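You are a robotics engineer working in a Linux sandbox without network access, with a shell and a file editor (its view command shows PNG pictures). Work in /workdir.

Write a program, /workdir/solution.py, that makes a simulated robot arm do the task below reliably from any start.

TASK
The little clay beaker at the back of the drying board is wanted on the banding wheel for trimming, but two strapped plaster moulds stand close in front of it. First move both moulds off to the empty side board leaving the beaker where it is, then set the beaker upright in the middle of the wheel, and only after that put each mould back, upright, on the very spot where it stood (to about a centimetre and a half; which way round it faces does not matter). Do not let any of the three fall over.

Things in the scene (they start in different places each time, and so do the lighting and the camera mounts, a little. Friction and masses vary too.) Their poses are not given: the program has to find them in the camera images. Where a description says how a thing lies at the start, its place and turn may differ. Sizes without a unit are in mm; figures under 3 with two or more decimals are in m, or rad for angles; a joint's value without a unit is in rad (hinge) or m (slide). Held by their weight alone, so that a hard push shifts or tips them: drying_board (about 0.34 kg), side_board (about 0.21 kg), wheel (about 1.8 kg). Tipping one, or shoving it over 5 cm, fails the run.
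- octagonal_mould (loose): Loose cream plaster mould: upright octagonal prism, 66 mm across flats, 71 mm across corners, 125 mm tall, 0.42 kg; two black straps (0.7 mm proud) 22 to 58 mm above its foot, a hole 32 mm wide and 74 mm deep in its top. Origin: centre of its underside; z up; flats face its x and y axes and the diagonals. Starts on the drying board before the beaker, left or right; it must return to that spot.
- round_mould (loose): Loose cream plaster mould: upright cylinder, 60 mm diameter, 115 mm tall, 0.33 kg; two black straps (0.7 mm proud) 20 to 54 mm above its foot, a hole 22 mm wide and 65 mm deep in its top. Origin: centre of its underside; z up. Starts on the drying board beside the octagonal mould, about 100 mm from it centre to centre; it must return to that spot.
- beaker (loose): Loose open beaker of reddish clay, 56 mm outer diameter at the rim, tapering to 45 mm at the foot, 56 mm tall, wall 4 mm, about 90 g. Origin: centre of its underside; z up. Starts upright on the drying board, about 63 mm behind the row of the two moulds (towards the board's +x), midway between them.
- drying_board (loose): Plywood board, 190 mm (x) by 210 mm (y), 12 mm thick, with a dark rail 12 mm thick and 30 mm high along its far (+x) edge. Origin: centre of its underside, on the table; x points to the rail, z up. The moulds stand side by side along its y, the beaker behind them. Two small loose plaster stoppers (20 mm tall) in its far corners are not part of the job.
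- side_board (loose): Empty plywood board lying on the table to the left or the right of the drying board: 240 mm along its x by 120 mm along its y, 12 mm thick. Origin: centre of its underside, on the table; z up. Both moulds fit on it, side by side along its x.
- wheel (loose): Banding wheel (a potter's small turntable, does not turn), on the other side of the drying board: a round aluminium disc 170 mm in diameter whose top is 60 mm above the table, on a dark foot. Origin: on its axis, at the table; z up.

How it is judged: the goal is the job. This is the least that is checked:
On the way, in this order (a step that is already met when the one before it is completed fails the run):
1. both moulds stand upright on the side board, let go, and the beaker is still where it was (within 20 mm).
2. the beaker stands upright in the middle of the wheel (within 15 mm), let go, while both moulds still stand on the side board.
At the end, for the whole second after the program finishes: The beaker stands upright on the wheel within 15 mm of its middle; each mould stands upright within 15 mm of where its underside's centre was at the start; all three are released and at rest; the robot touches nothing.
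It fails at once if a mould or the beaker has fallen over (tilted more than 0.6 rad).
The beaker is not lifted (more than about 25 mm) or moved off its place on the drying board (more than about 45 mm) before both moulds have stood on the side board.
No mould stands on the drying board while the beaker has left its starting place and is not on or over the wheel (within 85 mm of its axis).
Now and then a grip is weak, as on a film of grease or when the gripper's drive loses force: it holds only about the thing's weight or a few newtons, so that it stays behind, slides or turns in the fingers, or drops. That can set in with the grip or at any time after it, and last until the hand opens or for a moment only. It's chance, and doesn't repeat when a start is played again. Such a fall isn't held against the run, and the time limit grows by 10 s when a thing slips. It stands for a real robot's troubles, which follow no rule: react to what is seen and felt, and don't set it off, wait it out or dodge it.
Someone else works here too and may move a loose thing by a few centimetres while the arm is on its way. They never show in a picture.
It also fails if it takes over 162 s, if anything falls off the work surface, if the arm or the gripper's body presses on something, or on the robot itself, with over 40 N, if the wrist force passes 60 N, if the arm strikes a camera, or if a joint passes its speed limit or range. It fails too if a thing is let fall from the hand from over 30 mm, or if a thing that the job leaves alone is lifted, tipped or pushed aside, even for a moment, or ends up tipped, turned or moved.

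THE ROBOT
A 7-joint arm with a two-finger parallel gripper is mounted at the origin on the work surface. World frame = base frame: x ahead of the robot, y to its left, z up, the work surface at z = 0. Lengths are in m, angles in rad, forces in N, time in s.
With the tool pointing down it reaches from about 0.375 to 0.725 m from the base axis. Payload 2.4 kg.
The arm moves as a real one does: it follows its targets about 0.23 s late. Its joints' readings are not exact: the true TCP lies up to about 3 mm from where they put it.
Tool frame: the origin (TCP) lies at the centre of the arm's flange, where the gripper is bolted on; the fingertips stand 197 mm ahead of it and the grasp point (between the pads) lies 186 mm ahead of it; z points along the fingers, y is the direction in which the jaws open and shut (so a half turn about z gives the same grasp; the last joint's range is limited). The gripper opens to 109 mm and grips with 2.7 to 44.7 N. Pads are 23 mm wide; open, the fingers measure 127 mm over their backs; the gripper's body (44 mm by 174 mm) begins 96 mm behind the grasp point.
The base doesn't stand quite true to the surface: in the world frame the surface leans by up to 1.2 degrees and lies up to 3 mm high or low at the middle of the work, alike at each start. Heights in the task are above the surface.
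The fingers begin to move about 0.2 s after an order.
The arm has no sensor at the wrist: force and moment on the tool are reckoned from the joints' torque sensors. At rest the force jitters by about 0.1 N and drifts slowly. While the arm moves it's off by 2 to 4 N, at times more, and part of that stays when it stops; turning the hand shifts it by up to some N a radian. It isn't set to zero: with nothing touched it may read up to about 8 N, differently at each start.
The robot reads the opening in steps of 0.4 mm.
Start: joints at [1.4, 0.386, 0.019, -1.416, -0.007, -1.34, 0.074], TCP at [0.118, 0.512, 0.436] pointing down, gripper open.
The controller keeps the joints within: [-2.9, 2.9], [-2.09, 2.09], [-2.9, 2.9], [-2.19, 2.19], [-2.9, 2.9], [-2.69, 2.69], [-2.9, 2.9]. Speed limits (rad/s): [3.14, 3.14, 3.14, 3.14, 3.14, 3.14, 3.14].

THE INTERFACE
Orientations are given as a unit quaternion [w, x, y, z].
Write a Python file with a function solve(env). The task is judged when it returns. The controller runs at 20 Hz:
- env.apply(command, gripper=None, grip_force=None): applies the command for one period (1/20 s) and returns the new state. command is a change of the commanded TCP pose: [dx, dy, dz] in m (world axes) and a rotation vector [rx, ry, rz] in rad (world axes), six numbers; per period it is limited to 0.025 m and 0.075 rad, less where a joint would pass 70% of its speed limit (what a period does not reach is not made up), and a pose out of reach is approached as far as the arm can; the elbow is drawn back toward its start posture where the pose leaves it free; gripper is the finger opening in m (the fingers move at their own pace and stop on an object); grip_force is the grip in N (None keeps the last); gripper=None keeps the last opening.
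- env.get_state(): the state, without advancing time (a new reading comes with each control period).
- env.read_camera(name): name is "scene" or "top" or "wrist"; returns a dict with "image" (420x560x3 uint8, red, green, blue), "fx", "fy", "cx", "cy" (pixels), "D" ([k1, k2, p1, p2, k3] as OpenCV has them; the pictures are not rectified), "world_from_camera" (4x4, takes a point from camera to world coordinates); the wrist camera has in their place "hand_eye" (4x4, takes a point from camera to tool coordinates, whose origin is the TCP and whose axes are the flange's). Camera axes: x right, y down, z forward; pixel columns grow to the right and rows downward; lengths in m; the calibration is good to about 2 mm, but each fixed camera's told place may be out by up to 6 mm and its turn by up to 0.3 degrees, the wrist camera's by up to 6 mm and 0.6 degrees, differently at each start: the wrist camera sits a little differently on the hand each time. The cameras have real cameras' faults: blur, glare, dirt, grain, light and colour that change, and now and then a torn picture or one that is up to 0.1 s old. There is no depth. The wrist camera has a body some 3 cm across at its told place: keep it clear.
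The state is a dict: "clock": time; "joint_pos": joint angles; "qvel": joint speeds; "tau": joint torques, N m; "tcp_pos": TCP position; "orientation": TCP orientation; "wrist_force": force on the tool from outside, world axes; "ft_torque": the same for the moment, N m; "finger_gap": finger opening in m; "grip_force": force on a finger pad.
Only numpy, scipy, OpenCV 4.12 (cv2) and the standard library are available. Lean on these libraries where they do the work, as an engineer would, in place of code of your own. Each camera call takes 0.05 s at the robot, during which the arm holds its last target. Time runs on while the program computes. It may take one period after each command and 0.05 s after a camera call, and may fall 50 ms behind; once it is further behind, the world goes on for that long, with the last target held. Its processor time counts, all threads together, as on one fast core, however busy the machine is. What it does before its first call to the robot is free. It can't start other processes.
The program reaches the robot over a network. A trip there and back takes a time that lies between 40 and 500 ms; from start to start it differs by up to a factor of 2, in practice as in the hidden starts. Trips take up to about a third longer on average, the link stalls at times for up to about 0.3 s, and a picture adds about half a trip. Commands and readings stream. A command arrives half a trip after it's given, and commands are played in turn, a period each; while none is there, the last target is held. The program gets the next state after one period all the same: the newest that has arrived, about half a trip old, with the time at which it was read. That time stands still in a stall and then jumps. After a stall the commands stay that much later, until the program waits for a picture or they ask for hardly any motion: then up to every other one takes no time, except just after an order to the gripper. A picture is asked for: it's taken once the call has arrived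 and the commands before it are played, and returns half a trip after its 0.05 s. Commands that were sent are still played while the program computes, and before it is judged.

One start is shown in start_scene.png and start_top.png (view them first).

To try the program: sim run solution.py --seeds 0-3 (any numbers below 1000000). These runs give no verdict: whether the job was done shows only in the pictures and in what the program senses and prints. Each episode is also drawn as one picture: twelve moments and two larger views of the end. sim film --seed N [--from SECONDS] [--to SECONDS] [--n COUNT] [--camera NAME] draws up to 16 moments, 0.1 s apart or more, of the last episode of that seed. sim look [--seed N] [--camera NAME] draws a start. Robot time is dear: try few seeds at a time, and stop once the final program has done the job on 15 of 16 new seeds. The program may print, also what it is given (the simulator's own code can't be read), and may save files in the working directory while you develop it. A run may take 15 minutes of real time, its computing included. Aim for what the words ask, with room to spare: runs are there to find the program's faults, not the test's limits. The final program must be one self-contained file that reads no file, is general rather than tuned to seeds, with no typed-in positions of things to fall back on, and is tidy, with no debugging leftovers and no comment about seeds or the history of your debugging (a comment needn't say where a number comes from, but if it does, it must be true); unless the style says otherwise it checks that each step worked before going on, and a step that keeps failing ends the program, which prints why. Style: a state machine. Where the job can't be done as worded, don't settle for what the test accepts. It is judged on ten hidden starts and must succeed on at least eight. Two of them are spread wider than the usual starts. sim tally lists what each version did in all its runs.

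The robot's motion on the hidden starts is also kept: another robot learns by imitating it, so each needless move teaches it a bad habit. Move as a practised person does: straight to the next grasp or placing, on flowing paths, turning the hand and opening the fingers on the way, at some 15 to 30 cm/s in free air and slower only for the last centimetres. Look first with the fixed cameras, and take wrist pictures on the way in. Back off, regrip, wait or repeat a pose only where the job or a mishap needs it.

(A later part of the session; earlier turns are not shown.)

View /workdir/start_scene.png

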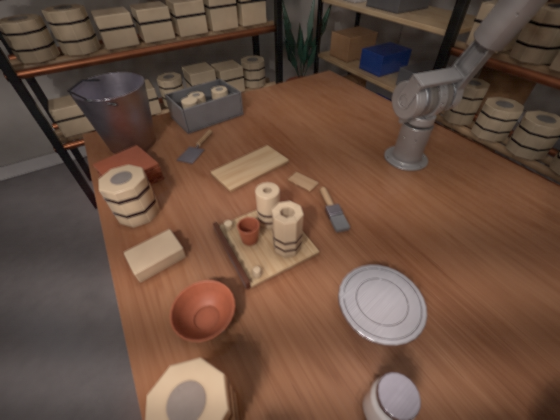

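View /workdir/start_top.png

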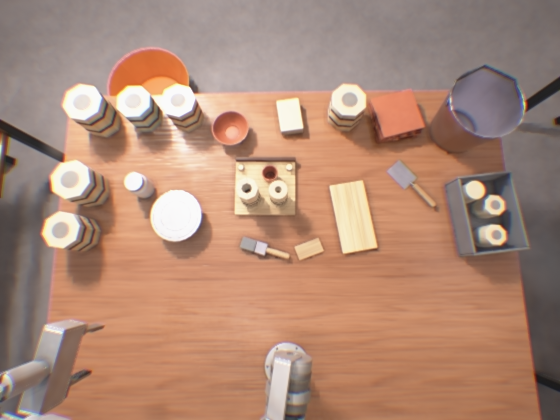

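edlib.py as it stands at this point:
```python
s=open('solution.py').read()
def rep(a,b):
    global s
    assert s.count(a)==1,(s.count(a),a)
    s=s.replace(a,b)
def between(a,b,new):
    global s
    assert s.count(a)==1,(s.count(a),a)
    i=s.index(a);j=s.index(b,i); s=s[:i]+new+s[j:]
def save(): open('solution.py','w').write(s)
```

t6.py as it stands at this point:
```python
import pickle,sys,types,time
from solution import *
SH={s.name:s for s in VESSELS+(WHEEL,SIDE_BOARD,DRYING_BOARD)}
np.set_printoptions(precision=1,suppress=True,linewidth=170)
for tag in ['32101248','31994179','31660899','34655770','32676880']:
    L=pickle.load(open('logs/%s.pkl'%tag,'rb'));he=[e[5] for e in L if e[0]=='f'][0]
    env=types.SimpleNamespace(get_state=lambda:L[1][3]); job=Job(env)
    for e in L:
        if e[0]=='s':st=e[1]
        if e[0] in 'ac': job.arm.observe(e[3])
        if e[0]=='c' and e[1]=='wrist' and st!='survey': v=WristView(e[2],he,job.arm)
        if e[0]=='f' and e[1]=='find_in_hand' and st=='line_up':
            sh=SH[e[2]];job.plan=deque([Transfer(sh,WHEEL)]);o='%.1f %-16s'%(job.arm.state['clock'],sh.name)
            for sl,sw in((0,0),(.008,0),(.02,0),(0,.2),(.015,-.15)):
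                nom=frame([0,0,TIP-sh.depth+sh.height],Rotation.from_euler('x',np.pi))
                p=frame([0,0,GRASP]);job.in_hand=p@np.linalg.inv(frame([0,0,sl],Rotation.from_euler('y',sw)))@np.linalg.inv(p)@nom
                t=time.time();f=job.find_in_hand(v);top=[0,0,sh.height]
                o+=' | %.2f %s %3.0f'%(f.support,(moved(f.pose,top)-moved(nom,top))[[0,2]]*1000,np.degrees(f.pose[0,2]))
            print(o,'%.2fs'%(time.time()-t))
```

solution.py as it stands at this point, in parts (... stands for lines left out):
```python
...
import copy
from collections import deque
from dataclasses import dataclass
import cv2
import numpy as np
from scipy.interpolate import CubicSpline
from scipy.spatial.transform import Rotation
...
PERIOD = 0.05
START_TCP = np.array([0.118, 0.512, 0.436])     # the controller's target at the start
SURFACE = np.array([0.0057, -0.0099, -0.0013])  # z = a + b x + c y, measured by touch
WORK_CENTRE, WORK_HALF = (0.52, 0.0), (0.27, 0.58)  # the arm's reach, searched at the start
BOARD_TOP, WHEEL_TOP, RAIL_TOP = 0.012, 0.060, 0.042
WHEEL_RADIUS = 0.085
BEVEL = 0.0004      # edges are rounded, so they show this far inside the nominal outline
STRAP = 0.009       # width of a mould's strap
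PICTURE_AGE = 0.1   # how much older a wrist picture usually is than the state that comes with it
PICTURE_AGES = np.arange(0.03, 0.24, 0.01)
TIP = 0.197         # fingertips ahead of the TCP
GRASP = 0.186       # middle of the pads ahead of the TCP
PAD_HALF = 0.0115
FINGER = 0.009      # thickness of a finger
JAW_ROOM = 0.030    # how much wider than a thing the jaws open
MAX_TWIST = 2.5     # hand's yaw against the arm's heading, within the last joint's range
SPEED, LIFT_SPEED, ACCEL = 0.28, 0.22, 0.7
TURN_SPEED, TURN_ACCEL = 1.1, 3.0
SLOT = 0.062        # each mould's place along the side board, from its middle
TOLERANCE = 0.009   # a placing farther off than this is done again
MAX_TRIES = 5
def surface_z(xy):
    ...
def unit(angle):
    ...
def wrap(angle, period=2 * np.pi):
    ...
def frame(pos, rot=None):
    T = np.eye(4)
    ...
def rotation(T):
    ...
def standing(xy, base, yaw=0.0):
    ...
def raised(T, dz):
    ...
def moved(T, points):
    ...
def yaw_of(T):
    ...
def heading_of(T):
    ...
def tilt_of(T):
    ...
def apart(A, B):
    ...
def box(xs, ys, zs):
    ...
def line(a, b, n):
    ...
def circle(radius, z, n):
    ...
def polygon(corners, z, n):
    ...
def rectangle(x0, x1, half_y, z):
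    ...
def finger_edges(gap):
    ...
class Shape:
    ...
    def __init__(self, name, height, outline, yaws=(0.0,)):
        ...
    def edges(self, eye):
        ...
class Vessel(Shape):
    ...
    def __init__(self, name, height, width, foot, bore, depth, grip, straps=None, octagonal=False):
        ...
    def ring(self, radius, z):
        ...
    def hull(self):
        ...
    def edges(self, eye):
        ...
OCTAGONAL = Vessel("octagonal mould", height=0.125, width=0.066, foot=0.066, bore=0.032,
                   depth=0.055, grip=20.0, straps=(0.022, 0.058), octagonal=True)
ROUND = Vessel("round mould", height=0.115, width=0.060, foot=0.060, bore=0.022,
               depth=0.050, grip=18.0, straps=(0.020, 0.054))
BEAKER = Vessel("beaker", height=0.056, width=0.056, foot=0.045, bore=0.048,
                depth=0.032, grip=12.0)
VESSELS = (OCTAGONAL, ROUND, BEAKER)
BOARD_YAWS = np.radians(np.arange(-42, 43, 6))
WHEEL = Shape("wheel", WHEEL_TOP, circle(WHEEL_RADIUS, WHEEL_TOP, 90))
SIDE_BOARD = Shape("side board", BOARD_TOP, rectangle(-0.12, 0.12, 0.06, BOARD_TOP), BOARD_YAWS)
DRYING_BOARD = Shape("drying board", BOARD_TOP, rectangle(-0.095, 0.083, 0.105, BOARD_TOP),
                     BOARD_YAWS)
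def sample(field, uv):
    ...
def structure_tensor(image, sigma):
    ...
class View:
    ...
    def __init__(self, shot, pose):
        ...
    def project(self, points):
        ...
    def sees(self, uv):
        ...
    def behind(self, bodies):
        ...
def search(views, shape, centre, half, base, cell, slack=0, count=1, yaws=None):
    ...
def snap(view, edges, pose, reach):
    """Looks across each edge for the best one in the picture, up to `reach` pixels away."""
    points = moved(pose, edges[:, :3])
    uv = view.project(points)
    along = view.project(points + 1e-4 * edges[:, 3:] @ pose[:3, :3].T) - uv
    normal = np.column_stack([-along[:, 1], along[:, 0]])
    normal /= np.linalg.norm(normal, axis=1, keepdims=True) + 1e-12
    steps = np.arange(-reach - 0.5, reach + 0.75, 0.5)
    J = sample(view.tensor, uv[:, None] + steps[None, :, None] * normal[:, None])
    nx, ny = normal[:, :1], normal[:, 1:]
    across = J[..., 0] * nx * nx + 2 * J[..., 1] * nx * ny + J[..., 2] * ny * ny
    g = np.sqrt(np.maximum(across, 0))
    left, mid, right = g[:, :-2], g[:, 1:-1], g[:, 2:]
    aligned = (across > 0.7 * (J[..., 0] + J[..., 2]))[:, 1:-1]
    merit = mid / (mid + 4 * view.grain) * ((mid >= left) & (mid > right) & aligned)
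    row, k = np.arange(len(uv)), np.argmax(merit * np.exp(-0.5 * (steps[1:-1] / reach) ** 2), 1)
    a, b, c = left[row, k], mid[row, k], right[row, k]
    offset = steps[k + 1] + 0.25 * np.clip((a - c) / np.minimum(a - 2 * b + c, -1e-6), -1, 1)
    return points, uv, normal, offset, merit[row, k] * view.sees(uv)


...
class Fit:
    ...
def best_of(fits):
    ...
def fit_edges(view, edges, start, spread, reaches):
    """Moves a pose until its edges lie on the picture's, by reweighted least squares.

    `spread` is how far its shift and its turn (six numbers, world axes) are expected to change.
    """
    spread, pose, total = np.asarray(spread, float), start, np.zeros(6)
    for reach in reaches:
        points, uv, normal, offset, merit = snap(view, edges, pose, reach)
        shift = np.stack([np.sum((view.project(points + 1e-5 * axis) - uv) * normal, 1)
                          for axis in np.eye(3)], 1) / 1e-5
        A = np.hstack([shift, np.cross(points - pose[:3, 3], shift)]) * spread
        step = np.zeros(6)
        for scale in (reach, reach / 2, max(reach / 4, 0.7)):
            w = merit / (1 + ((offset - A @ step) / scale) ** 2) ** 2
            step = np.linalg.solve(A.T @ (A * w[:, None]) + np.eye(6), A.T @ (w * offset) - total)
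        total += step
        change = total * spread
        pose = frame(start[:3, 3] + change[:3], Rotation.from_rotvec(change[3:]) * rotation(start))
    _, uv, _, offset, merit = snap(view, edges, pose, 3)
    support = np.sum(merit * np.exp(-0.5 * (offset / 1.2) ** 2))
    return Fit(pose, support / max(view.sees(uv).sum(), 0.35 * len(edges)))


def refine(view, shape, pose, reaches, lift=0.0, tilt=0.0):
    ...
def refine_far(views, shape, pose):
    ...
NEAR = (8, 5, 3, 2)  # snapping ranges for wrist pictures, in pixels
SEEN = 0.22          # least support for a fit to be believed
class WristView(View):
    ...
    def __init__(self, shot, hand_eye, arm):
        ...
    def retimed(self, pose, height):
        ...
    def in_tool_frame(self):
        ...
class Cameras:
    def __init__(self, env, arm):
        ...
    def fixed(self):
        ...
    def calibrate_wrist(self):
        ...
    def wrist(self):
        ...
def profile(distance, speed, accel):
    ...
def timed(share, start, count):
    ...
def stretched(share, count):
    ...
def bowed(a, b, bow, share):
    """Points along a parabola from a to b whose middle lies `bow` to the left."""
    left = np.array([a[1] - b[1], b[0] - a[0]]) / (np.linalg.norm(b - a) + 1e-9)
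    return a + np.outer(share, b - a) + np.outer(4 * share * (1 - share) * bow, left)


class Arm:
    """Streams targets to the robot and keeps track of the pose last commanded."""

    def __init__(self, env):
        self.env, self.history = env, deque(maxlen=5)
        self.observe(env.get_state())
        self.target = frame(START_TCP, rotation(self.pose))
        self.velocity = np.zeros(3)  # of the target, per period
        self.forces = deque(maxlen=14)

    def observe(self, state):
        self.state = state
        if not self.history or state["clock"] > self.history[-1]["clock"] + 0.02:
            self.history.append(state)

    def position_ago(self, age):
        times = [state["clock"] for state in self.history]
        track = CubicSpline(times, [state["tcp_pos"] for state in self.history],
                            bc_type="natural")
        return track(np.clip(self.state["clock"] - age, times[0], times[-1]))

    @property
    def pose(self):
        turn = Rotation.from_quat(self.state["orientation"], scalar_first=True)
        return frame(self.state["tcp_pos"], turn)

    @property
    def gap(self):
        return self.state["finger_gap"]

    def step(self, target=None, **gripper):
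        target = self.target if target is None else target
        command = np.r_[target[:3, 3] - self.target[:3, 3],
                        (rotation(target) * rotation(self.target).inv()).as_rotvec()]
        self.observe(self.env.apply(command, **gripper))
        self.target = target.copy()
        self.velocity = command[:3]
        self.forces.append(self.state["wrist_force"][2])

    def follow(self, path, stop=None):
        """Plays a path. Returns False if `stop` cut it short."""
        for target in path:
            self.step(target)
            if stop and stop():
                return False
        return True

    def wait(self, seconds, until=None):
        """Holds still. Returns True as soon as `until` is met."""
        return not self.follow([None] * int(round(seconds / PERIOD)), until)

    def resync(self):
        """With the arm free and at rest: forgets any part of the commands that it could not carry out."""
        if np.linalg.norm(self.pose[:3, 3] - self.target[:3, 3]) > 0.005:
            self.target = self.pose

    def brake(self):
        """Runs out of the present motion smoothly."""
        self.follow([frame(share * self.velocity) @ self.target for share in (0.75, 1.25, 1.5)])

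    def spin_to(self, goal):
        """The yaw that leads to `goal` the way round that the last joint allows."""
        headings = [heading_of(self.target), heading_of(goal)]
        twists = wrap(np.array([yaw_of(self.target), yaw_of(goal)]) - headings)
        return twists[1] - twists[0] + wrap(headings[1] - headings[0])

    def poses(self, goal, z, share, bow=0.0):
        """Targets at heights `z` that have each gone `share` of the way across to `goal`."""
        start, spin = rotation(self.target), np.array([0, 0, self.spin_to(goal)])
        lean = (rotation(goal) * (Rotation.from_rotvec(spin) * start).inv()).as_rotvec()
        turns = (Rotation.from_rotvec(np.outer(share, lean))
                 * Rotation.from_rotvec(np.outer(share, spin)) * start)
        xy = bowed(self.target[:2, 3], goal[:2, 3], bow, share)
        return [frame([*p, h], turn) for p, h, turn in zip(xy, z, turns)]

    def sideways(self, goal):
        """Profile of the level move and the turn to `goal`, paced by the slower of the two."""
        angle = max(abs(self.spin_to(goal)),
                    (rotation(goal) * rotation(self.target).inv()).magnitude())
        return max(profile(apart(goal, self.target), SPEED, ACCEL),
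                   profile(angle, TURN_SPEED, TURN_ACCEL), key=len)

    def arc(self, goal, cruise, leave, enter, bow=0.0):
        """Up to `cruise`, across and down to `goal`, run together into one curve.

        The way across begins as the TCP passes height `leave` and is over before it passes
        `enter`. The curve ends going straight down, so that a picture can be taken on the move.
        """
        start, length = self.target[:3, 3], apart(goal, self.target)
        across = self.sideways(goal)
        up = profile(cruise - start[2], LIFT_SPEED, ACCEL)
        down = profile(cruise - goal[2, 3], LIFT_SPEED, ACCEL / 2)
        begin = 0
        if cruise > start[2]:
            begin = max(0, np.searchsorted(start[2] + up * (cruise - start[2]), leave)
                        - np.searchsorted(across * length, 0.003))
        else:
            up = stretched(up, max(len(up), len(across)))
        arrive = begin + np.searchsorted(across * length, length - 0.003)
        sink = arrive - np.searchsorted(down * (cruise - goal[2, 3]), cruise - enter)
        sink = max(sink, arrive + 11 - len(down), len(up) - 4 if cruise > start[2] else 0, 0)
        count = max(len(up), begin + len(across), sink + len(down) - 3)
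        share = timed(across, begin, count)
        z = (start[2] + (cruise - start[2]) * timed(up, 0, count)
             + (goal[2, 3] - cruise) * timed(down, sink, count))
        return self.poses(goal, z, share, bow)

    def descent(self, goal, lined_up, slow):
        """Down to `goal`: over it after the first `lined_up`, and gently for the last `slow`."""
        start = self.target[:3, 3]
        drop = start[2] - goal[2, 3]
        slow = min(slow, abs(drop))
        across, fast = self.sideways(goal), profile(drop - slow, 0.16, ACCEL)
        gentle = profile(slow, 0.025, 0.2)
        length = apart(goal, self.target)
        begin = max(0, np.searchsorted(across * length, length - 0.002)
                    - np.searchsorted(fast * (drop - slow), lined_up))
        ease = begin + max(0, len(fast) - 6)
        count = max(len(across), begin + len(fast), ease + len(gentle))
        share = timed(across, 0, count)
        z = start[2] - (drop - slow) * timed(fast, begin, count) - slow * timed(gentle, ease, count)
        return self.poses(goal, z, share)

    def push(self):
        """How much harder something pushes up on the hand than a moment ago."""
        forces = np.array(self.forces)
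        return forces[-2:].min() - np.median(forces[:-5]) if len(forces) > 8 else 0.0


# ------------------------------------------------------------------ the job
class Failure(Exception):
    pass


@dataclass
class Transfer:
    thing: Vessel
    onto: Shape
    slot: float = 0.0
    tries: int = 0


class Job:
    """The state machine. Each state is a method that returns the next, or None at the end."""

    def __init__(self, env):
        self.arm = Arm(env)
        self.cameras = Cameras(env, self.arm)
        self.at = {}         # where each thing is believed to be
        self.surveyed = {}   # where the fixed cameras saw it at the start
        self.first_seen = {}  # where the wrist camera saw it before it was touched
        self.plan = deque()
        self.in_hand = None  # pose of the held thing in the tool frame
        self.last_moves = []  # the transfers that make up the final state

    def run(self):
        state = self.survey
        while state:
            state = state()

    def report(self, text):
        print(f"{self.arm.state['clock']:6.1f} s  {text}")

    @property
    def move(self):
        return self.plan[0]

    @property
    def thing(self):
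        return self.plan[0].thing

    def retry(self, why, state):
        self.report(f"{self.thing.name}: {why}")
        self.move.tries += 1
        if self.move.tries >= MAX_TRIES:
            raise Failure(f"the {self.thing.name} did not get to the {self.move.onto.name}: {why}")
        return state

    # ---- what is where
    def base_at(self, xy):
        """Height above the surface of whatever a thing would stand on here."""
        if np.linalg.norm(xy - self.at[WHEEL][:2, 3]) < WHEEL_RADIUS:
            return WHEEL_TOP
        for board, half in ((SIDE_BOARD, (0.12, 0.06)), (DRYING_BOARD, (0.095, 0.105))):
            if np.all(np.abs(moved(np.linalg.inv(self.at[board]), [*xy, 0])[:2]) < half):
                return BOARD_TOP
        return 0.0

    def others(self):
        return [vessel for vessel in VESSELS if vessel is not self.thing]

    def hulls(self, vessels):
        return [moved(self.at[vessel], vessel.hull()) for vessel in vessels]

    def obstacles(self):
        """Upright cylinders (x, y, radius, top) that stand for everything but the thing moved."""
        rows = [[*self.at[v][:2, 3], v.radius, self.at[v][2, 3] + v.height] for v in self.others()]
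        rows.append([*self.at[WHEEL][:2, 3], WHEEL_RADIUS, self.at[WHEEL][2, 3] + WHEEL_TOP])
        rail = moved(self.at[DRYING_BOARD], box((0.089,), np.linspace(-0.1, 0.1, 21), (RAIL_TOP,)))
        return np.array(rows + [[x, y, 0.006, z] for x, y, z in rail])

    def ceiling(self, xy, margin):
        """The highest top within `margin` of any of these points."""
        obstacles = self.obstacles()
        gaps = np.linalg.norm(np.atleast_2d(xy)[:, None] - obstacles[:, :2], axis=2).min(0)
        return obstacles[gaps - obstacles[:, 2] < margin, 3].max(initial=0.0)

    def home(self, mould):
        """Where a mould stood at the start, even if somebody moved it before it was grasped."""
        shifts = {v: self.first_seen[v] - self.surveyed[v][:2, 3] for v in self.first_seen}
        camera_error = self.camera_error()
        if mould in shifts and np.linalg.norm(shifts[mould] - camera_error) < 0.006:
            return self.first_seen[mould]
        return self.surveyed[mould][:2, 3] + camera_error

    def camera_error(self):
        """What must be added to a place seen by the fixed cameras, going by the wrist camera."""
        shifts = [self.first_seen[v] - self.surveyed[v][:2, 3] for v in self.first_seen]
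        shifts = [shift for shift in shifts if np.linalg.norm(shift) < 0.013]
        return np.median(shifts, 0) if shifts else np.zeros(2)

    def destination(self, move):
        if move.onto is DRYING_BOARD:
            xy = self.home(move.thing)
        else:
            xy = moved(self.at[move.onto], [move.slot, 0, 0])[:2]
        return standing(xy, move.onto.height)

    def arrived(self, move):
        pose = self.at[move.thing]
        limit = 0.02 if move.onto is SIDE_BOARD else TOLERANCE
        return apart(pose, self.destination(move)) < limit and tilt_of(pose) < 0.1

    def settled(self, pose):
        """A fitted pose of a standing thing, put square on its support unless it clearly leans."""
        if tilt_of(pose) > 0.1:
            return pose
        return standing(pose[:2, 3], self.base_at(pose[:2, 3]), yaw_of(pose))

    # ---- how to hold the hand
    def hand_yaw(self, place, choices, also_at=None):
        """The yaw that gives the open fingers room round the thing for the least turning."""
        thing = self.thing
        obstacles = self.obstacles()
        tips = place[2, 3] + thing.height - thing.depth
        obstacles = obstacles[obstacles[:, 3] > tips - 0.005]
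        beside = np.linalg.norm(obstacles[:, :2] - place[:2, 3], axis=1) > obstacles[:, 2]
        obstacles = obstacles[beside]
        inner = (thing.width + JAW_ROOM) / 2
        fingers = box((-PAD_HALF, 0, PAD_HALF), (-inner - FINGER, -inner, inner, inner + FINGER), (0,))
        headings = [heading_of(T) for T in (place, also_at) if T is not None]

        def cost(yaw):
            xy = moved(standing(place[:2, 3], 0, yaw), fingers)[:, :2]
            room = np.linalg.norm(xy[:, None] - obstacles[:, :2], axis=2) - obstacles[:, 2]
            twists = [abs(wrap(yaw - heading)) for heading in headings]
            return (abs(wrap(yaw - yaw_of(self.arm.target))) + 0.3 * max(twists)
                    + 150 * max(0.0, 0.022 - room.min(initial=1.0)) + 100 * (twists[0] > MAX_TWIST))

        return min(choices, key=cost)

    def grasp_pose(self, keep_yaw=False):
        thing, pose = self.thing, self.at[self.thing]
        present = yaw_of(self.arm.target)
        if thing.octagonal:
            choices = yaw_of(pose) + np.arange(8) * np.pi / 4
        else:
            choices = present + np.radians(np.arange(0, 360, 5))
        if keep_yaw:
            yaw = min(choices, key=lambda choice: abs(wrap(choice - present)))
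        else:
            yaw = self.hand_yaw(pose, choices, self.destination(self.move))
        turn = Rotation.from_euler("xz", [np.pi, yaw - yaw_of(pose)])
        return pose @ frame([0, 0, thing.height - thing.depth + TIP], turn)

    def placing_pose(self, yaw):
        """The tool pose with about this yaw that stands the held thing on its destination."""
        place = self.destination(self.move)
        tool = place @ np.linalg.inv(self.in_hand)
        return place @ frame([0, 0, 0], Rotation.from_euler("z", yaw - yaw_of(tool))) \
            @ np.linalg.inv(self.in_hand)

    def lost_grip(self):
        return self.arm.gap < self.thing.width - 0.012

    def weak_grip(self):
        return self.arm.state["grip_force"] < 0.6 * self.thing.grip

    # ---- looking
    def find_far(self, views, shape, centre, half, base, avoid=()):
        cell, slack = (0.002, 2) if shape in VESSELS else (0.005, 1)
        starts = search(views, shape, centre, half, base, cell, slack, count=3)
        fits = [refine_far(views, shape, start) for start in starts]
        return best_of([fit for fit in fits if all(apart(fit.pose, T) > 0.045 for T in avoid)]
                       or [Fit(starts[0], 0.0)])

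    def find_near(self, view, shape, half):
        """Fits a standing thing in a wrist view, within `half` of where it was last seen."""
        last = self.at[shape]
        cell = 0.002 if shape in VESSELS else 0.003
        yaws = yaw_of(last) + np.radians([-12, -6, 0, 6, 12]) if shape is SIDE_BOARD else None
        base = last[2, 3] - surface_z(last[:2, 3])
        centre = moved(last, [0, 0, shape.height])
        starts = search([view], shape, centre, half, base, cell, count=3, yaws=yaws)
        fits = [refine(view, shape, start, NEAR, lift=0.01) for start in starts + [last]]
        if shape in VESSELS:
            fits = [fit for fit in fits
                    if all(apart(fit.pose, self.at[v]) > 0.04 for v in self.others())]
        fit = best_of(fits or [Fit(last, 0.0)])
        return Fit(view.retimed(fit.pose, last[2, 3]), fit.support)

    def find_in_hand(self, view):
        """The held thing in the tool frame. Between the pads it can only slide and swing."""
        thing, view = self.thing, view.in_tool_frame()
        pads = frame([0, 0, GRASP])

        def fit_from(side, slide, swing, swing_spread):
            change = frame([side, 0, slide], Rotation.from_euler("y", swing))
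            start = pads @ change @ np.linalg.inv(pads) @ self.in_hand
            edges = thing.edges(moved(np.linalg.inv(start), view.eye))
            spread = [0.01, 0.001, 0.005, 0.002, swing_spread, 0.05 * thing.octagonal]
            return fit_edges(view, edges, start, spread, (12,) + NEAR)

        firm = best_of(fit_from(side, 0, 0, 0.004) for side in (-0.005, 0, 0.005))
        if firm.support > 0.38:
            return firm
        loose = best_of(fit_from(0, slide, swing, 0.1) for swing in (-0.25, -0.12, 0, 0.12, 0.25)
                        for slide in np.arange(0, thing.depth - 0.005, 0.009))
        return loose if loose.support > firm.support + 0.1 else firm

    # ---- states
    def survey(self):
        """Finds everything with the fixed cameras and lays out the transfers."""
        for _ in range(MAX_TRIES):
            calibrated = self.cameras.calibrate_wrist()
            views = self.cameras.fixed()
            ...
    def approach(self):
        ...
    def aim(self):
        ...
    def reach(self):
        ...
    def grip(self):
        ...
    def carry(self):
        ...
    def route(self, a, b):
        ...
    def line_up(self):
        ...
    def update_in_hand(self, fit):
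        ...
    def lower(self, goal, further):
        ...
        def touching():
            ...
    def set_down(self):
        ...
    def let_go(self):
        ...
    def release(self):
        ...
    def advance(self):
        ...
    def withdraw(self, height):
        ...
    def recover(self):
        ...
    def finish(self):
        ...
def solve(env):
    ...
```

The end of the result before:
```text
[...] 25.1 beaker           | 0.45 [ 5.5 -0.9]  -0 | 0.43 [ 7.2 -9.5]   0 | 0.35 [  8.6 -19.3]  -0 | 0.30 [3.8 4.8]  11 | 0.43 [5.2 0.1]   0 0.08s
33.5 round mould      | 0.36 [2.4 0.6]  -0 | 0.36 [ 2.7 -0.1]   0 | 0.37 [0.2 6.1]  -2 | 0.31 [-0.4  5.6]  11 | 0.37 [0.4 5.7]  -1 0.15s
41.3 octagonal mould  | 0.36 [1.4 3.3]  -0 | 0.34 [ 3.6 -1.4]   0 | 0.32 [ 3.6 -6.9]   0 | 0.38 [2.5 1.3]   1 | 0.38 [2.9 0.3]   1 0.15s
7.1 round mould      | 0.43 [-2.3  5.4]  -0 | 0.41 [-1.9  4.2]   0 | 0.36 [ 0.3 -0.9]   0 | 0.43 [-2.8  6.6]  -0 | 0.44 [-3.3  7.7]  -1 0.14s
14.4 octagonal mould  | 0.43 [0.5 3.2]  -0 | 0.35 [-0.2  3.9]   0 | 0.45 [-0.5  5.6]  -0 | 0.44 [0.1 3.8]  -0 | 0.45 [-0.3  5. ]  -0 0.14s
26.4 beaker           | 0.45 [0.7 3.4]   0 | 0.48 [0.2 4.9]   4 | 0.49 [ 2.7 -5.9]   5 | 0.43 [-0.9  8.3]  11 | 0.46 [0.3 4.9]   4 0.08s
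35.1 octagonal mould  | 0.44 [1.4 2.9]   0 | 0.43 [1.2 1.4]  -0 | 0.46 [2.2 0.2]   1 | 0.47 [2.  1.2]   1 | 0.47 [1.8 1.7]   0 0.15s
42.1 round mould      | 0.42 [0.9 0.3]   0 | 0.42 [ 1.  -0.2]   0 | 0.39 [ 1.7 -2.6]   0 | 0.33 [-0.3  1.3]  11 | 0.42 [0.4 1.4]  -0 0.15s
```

```bash
cd /workdir; cat > ed.py <<'E'
from edlib import *
between("        firm = best_of(fit_from(side","    # ---- states",'''        firm = best_of(fit_from(side, 0, 0, 0.004) for side in (-0.004, 0.004))
        loose = best_of(fit_from(0, slide, swing, 0.1) for swing in (-0.2, 0, 0.2)
                        for slide in np.arange(0.004, thing.depth - 0.005, 0.011))
        return loose if loose.support > 1.12 * firm.support else firm

''')
rep("spread, (12,) + NEAR)\n\n        firm","spread, (14, 8, 4, 2))\n\n        firm")
rep('''        pose = frame(start[:3, 3] + change[:3], Rotation.from_rotvec(change[3:]) * rotation(start))
''','''        pose = frame(start[:3, 3] + change[:3])
        pose[:3, :3] = cv2.Rodrigues(change[3:])[0] @ start[:3, :3]
''')
rep('''        shift = np.stack([np.sum((view.project(points + 1e-5 * axis) - uv) * normal, 1)
                          for axis in np.eye(3)], 1) / 1e-5
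''','''        shift = np.sum((view.project(points + 1e-5 * np.eye(3)[:, None]) - uv) * normal, 2).T / 1e-5
''')
save()
E
python3 ed.py; python3 t6.py; cp solution.py /tmp/s.py; sed -i 's/mid + 4 \* view.grain/mid + 4 * view.grain + 6/' solution.py; echo; python3 t6.py; cp /tmp/s.py solution.py
```

```text
7.6 round mould      | 0.47 [1.3 2.3]   0 | 0.47 [1.5 1.8]   0 | 0.47 [0.3 4.8]  -0 | 0.47 [0.5 4.3]   0 | 0.45 [-0.8  7. ]  -1 0.05s
15.5 octagonal mould  | 0.42 [-5.4  3.4]  -0 | 0.42 [-4.9  2. ]   0 | 0.44 [-2.5 -4.5]   1 | 0.35 [-4.5  4.5]  -0 | 0.38 [-5.4  3.5]  -2 0.05s
23.2 beaker           | 0.46 [-1.7  2.3]   0 | 0.50 [-1.  -0.7]   0 | 0.50 [-1.3  0.6]   0 | 0.45 [-1.8 -1. ]  11 | 0.53 [-1.3  0.4]   0 0.03s
32.1 octagonal mould  | 0.48 [ 1.8 -1. ]   0 | 0.46 [ 1.8 -1.4]   0 | 0.48 [ 1.8 -1.4]   0 | 0.46 [ 0.7 -0.6]  11 | 0.44 [0.1 4.6]  -0 0.06s
39.9 round mould      | 0.47 [3.5 4.3]   0 | 0.46 [3.6 3.9]   0 | 0.46 [3.  5.7]   0 | 0.47 [3.1 5.5]   0 | 0.43 [2.8 6.2]  -0 0.05s
7.8 octagonal mould  | 0.41 [-3.7  4. ]   0 | 0.45 [-2.4  1.2]  -0 | 0.45 [-2.2  0.7]  -0 | 0.40 [-2.6  3.3]  -1 | 0.45 [-3.3  0.8]  -1 0.05s
16.2 round mould      | 0.50 [-4.9  3.9]  -0 | 0.50 [-4.8  3.4]   0 | 0.52 [-3.8  1.5]  -1 | 0.52 [-4.3  2.7]  -1 | 0.47 [-3.8  0.9]   0 0.04s
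23.7 beaker           | 0.48 [-1.2  2.2]   0 | 0.46 [ 0.1 -4.4]   0 | 0.47 [-1.3  2.9]   0 | 0.47 [ 0.7 -5.8]   1 | 0.50 [-1.3  2.5]   0 0.03s
32.4 round mould      | 0.51 [2.4 2.9]  -0 | 0.50 [2.5 2.5]   0 | 0.51 [1.8 4.7]  -0 | 0.51 [1.9 4.4]  -0 | 0.48 [1.7 4.9]  -1 0.04s
40.3 octagonal mould  | 0.44 [ 2. -1.]   0 | 0.43 [ 2.3 -1.8]   0 | 0.47 [-0.7  6. ]  -1 | 0.47 [-0.6  5.5]  -1 | 0.47 [-1.2  6.9]  -1 0.05s
7.5 octagonal mould  | 0.44 [-2.9  2.7]  -0 | 0.47 [-2.   1.2]   0 | 0.50 [-1.2 -0.4]   1 | 0.42 [-2.6  2.6]  -0 | 0.42 [-3.9  1.7]  -1 0.05s
15.1 round mould      | 0.48 [-3.4  6.2]   0 | 0.44 [-0.2 -1.1]  -0 | 0.45 [ 0.1 -2.1]   0 | 0.49 [-1.8  2.8]  -1 | 0.50 [-2.3  3.7]   0 0.04s
22.5 beaker           | 0.52 [0.2 3.1]   0 | 0.53 [0.2 3.4]   1 | 0.53 [0.2 3.4]   1 | 0.53 [0.2 3.3]   1 | 0.51 [0.5 2. ]   1 0.02s
30.8 round mould      | 0.48 [-0.   4.1]   0 | 0.45 [0.9 1.9]   0 | 0.49 [0.7 2.2]   1 | 0.50 [0.4 3.1]   1 | 0.48 [0.3 3.5]   1 0.03s
38.5 octagonal mould  | 0.51 [1.6 0.6]   1 | 0.51 [1.5 1. ]   1 | 0.51 [ 2.  -0.6]   1 | 0.47 [ 1.2 -0.8]  11 | 0.48 [ 2.  -0.7]   1 0.03s
7.7 octagonal mould  | 0.48 [-4.6  2.3]   0 | 0.49 [-4.1  0.6]   0 | 0.43 [-3.3 -1.8]   0 | 0.39 [-4.3  1.8]  -0 | 0.37 [-4.5  2.5]  -1 0.04s
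17.9 round mould      | 0.44 [-3.6  0. ]  -0 | 0.44 [-3.4 -0.6]   0 | 0.43 [-2.8 -2. ]   0 | 0.29 [ 1.9 34.7]   6 | 0.45 [-3.  -1.4]  -0 0.05s
25.1 beaker           | 0.44 [ 5.5 -0.9]  -0 | 0.44 [ 7.2 -9.7]   0 | 0.37 [ 6.7 -9.8]  12 | 0.40 [ 5.4 -0.2]  -0 | 0.47 [ 5.5 -0.8]  -0 0.03s
33.5 round mould      | 0.36 [2.3 0.8]  -0 | 0.36 [2.4 0.4]   0 | 0.37 [0.3 5.8]  -1 | 0.37 [0.3 5.8]  -1 | 0.37 [0.1 6.5]  -2 0.05s
41.3 octagonal mould  | 0.38 [ 3.  -0.2]   1 | 0.34 [ 3.1 -0.7]   0 | 0.38 [2.9 0.2]   1 | 0.38 [ 3.  -0.2]   1 | 0.37 [ 3.2 -0.5]   1 0.06s
7.1 round mould      | 0.43 [-2.5  5.8]  -0 | 0.43 [ 0.1 -0.3]   1 | 0.44 [-3.  7.]  -0 | 0.41 [-1.4  3.4]   0 | 0.42 [-0.2  0.3]   1 0.05s
14.4 octagonal mould  | 0.42 [0.6 2.6]  -0 | 0.41 [0.8 2. ]   0 | 0.45 [-0.2  5.1]  -0 | 0.40 [1.2 1.5]   1 | 0.40 [-2.7 11.8]  -1 0.06s
26.4 beaker           | 0.45 [0.7 3.4]   0 | 0.51 [0.3 4.9]   4 | 0.47 [ 2.4 -5.5]  10 | 0.48 [0.7 4. ]   1 | 0.47 [0.7 3.7]   1 0.02s
35.1 octagonal mould  | 0.43 [1.2 3.2]   0 | 0.44 [1.8 1.5]   0 | 0.45 [ 2.4 -0.4]   1 | 0.45 [1.6 2.1]   0 | 0.43 [-1.9 11.8]  -1 0.04s
42.1 round mould      | 0.42 [0.8 0.4]  -0 | 0.41 [ 1.1 -0.4]   0 | 0.41 [0.4 1.6]  -0 | 0.41 [0.5 1.3]  -0 | 0.38 [-2.6  8.7]  -2 0.03s

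7.6 round mould      | 0.36 [1.4 2.1]   0 | 0.36 [1.4 1.9]   0 | 0.36 [0.1 5.2]  -0 | 0.37 [0.6 4.1]   0 | 0.35 [-1.2  7.9]  -1 0.04s
15.5 octagonal mould  | 0.34 [-5.1  2.8]  -0 | 0.33 [-4.5  0.1]   0 | 0.30 [-3.9  0.1]  -1 | 0.25 [-4.   4.6]  -0 | 0.29 [-5.   2.6]  -1 0.05s
23.2 beaker           | 0.40 [-1.4  0.6]   0 | 0.39 [-0.9 -1.2]   0 | 0.39 [-1.4  0.8]   0 | 0.35 [-1.8 -1. ]  11 | 0.41 [-1.3  0.4]   0 0.02s
32.1 octagonal mould  | 0.36 [1.4 0.2]   0 | 0.37 [ 1.6 -0.7]   0 | 0.34 [ 2.2 -2.7]   0 | 0.35 [ 0.7 -0.6]  11 | 0.34 [0.9 2.8]   0 0.05s
39.9 round mould      | 0.35 [3.5 4.2]   0 | 0.35 [3.7 3.5]   0 | 0.35 [2.9 6. ]   0 | 0.35 [2.9 5.9]   0 | 0.34 [3.  5.7]  -0 0.04s
7.8 octagonal mould  | 0.31 [-3.6  3.8]   0 | 0.34 [-1.5 -0.9]   0 | 0.34 [-1.4 -1.4]   0 | 0.34 [-3.9  5.1]  -1 | 0.34 [-3.4  2.3]  -1 0.04s
16.2 round mould      | 0.39 [-4.8  3.7]   0 | 0.38 [-4.7  3.2]   0 | 0.39 [-3.6  1. ]  -1 | 0.39 [-4.3  2.8]  -1 | 0.38 [-4.2  2.4]  -2 0.03s
23.7 beaker           | 0.37 [-1.2  2.2]  -0 | 0.36 [ 0.2 -5.1]   0 | 0.36 [-1.4  3. ]   0 | 0.36 [-1.3  2.9]   0 | 0.39 [-1.3  2.5]   0 0.02s
32.4 round mould      | 0.40 [2.4 2.8]  -0 | 0.40 [2.6 2.2]   0 | 0.39 [1.6 5.2]  -0 | 0.39 [1.8 4.7]  -0 | 0.37 [2.4 2.9]   1 0.03s
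40.3 octagonal mould  | 0.34 [ 2.  -0.8]   0 | 0.34 [ 2.2 -1.9]   0 | 0.37 [-0.7  5.9]  -1 | 0.35 [-1.7  9.7]  -2 | 0.38 [-1.7  9.6]  -1 0.03s
7.5 octagonal mould  | 0.38 [-2.6  2.4]   0 | 0.40 [-1.4  0.2]   1 | 0.40 [-1.2 -0.5]   1 | 0.36 [-2.7  2.8]  -0 | 0.40 [-4.2  4.9]  -1 0.04s
15.1 round mould      | 0.39 [-3.4  6.1]   0 | 0.36 [-0.1 -1.4]  -0 | 0.36 [ 0.3 -2.5]   0 | 0.39 [-1.8  2.8]  -1 | 0.41 [-2.3  3.6]   0 0.03s
22.5 beaker           | 0.42 [0.2 3.1]   0 | 0.42 [0.2 3.4]   1 | 0.42 [0.2 3.5]   1 | 0.42 [0.2 3.3]   1 | 0.43 [0.2 3.2]   1 0.02s
30.8 round mould      | 0.38 [-0.2  4.7]   0 | 0.36 [1.2 1.2]   0 | 0.40 [0.3 3.4]   1 | 0.40 [0.4 3.1]   1 | 0.40 [0.3 3.6]   0 0.03s
38.5 octagonal mould  | 0.41 [1.6 0.8]   1 | 0.41 [1.4 1.1]   1 | 0.41 [ 2.  -0.5]   1 | 0.41 [1.6 0.8]   1 | 0.39 [ 2.1 -0.7]   1 0.03s
7.7 octagonal mould  | 0.38 [-4.6  2.3]   0 | 0.38 [-4.   0.3]   0 | 0.35 [-3.2 -2.1]   0 | 0.34 [-4.3  1.6]  -0 | 0.31 [-3.8  0. ]  -1 0.04s
17.9 round mould      | 0.36 [-3.6 -0. ]  -0 | 0.36 [-3.3 -0.9]   0 | 0.33 [-2.3 -3.2]   0 | 0.23 [ 2.  34.4]   6 | 0.35 [-2.7 -2.1]  -0 0.05s
25.1 beaker           | 0.35 [ 5.6 -0.9]  -0 | 0.35 [ 7.2 -9.6]   0 | 0.33 [ 5.5 -0.7]  -0 | 0.33 [ 5.5 -0.9]  -1 | 0.37 [ 5.5 -0.8]  -0 0.04s
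33.5 round mould      | 0.29 [2.4 0.7]  -0 | 0.29 [ 2.6 -0.1]   0 | 0.30 [0.1 6.2]  -1 | 0.29 [0.9 4. ]   0 | 0.29 [-0.2  7. ]  -2 0.04s
41.3 octagonal mould  | 0.28 [ 3.1 -0.2]  -0 | 0.31 [2.5 1.4]   1 | 0.31 [2.6 1.2]   1 | 0.30 [1.6 4.6]   0 | 0.30 [ 3.1 -0.4]   1 0.05s
7.1 round mould      | 0.33 [-2.4  5.6]   0 | 0.34 [-3.  7.]  -0 | 0.34 [-3.  7.]  -0 | 0.34 [-1.   2.3]   1 | 0.33 [-0.2  0.3]   1 0.04s
14.4 octagonal mould  | 0.34 [0.5 3.2]  -0 | 0.34 [0.8 2. ]   0 | 0.36 [-0.2  5. ]  -0 | 0.30 [-2.2 10.4]  -1 | 0.31 [-3.  12.6]  -2 0.04s
26.4 beaker           | 0.36 [0.7 3.3]   0 | 0.40 [0.2 5. ]   4 | 0.38 [ 2.6 -6.5]  10 | 0.37 [-0.4  6.6]   7 | 0.37 [0.5 4.4]   2 0.03s
35.1 octagonal mould  | 0.36 [1.  3.7]   0 | 0.33 [1.7 0.9]   0 | 0.35 [1.5 2.8]   0 | 0.35 [2.1 0.6]   1 | 0.36 [-2.1 12.4]  -1 0.05s
42.1 round mould      | 0.33 [0.8 0.3]  -0 | 0.33 [ 1.2 -0.7]   0 | 0.34 [0.3 1.8]  -0 | 0.33 [0.4 1.4]  -0 | 0.35 [-0.1  2.8]  -0 0.04s
```

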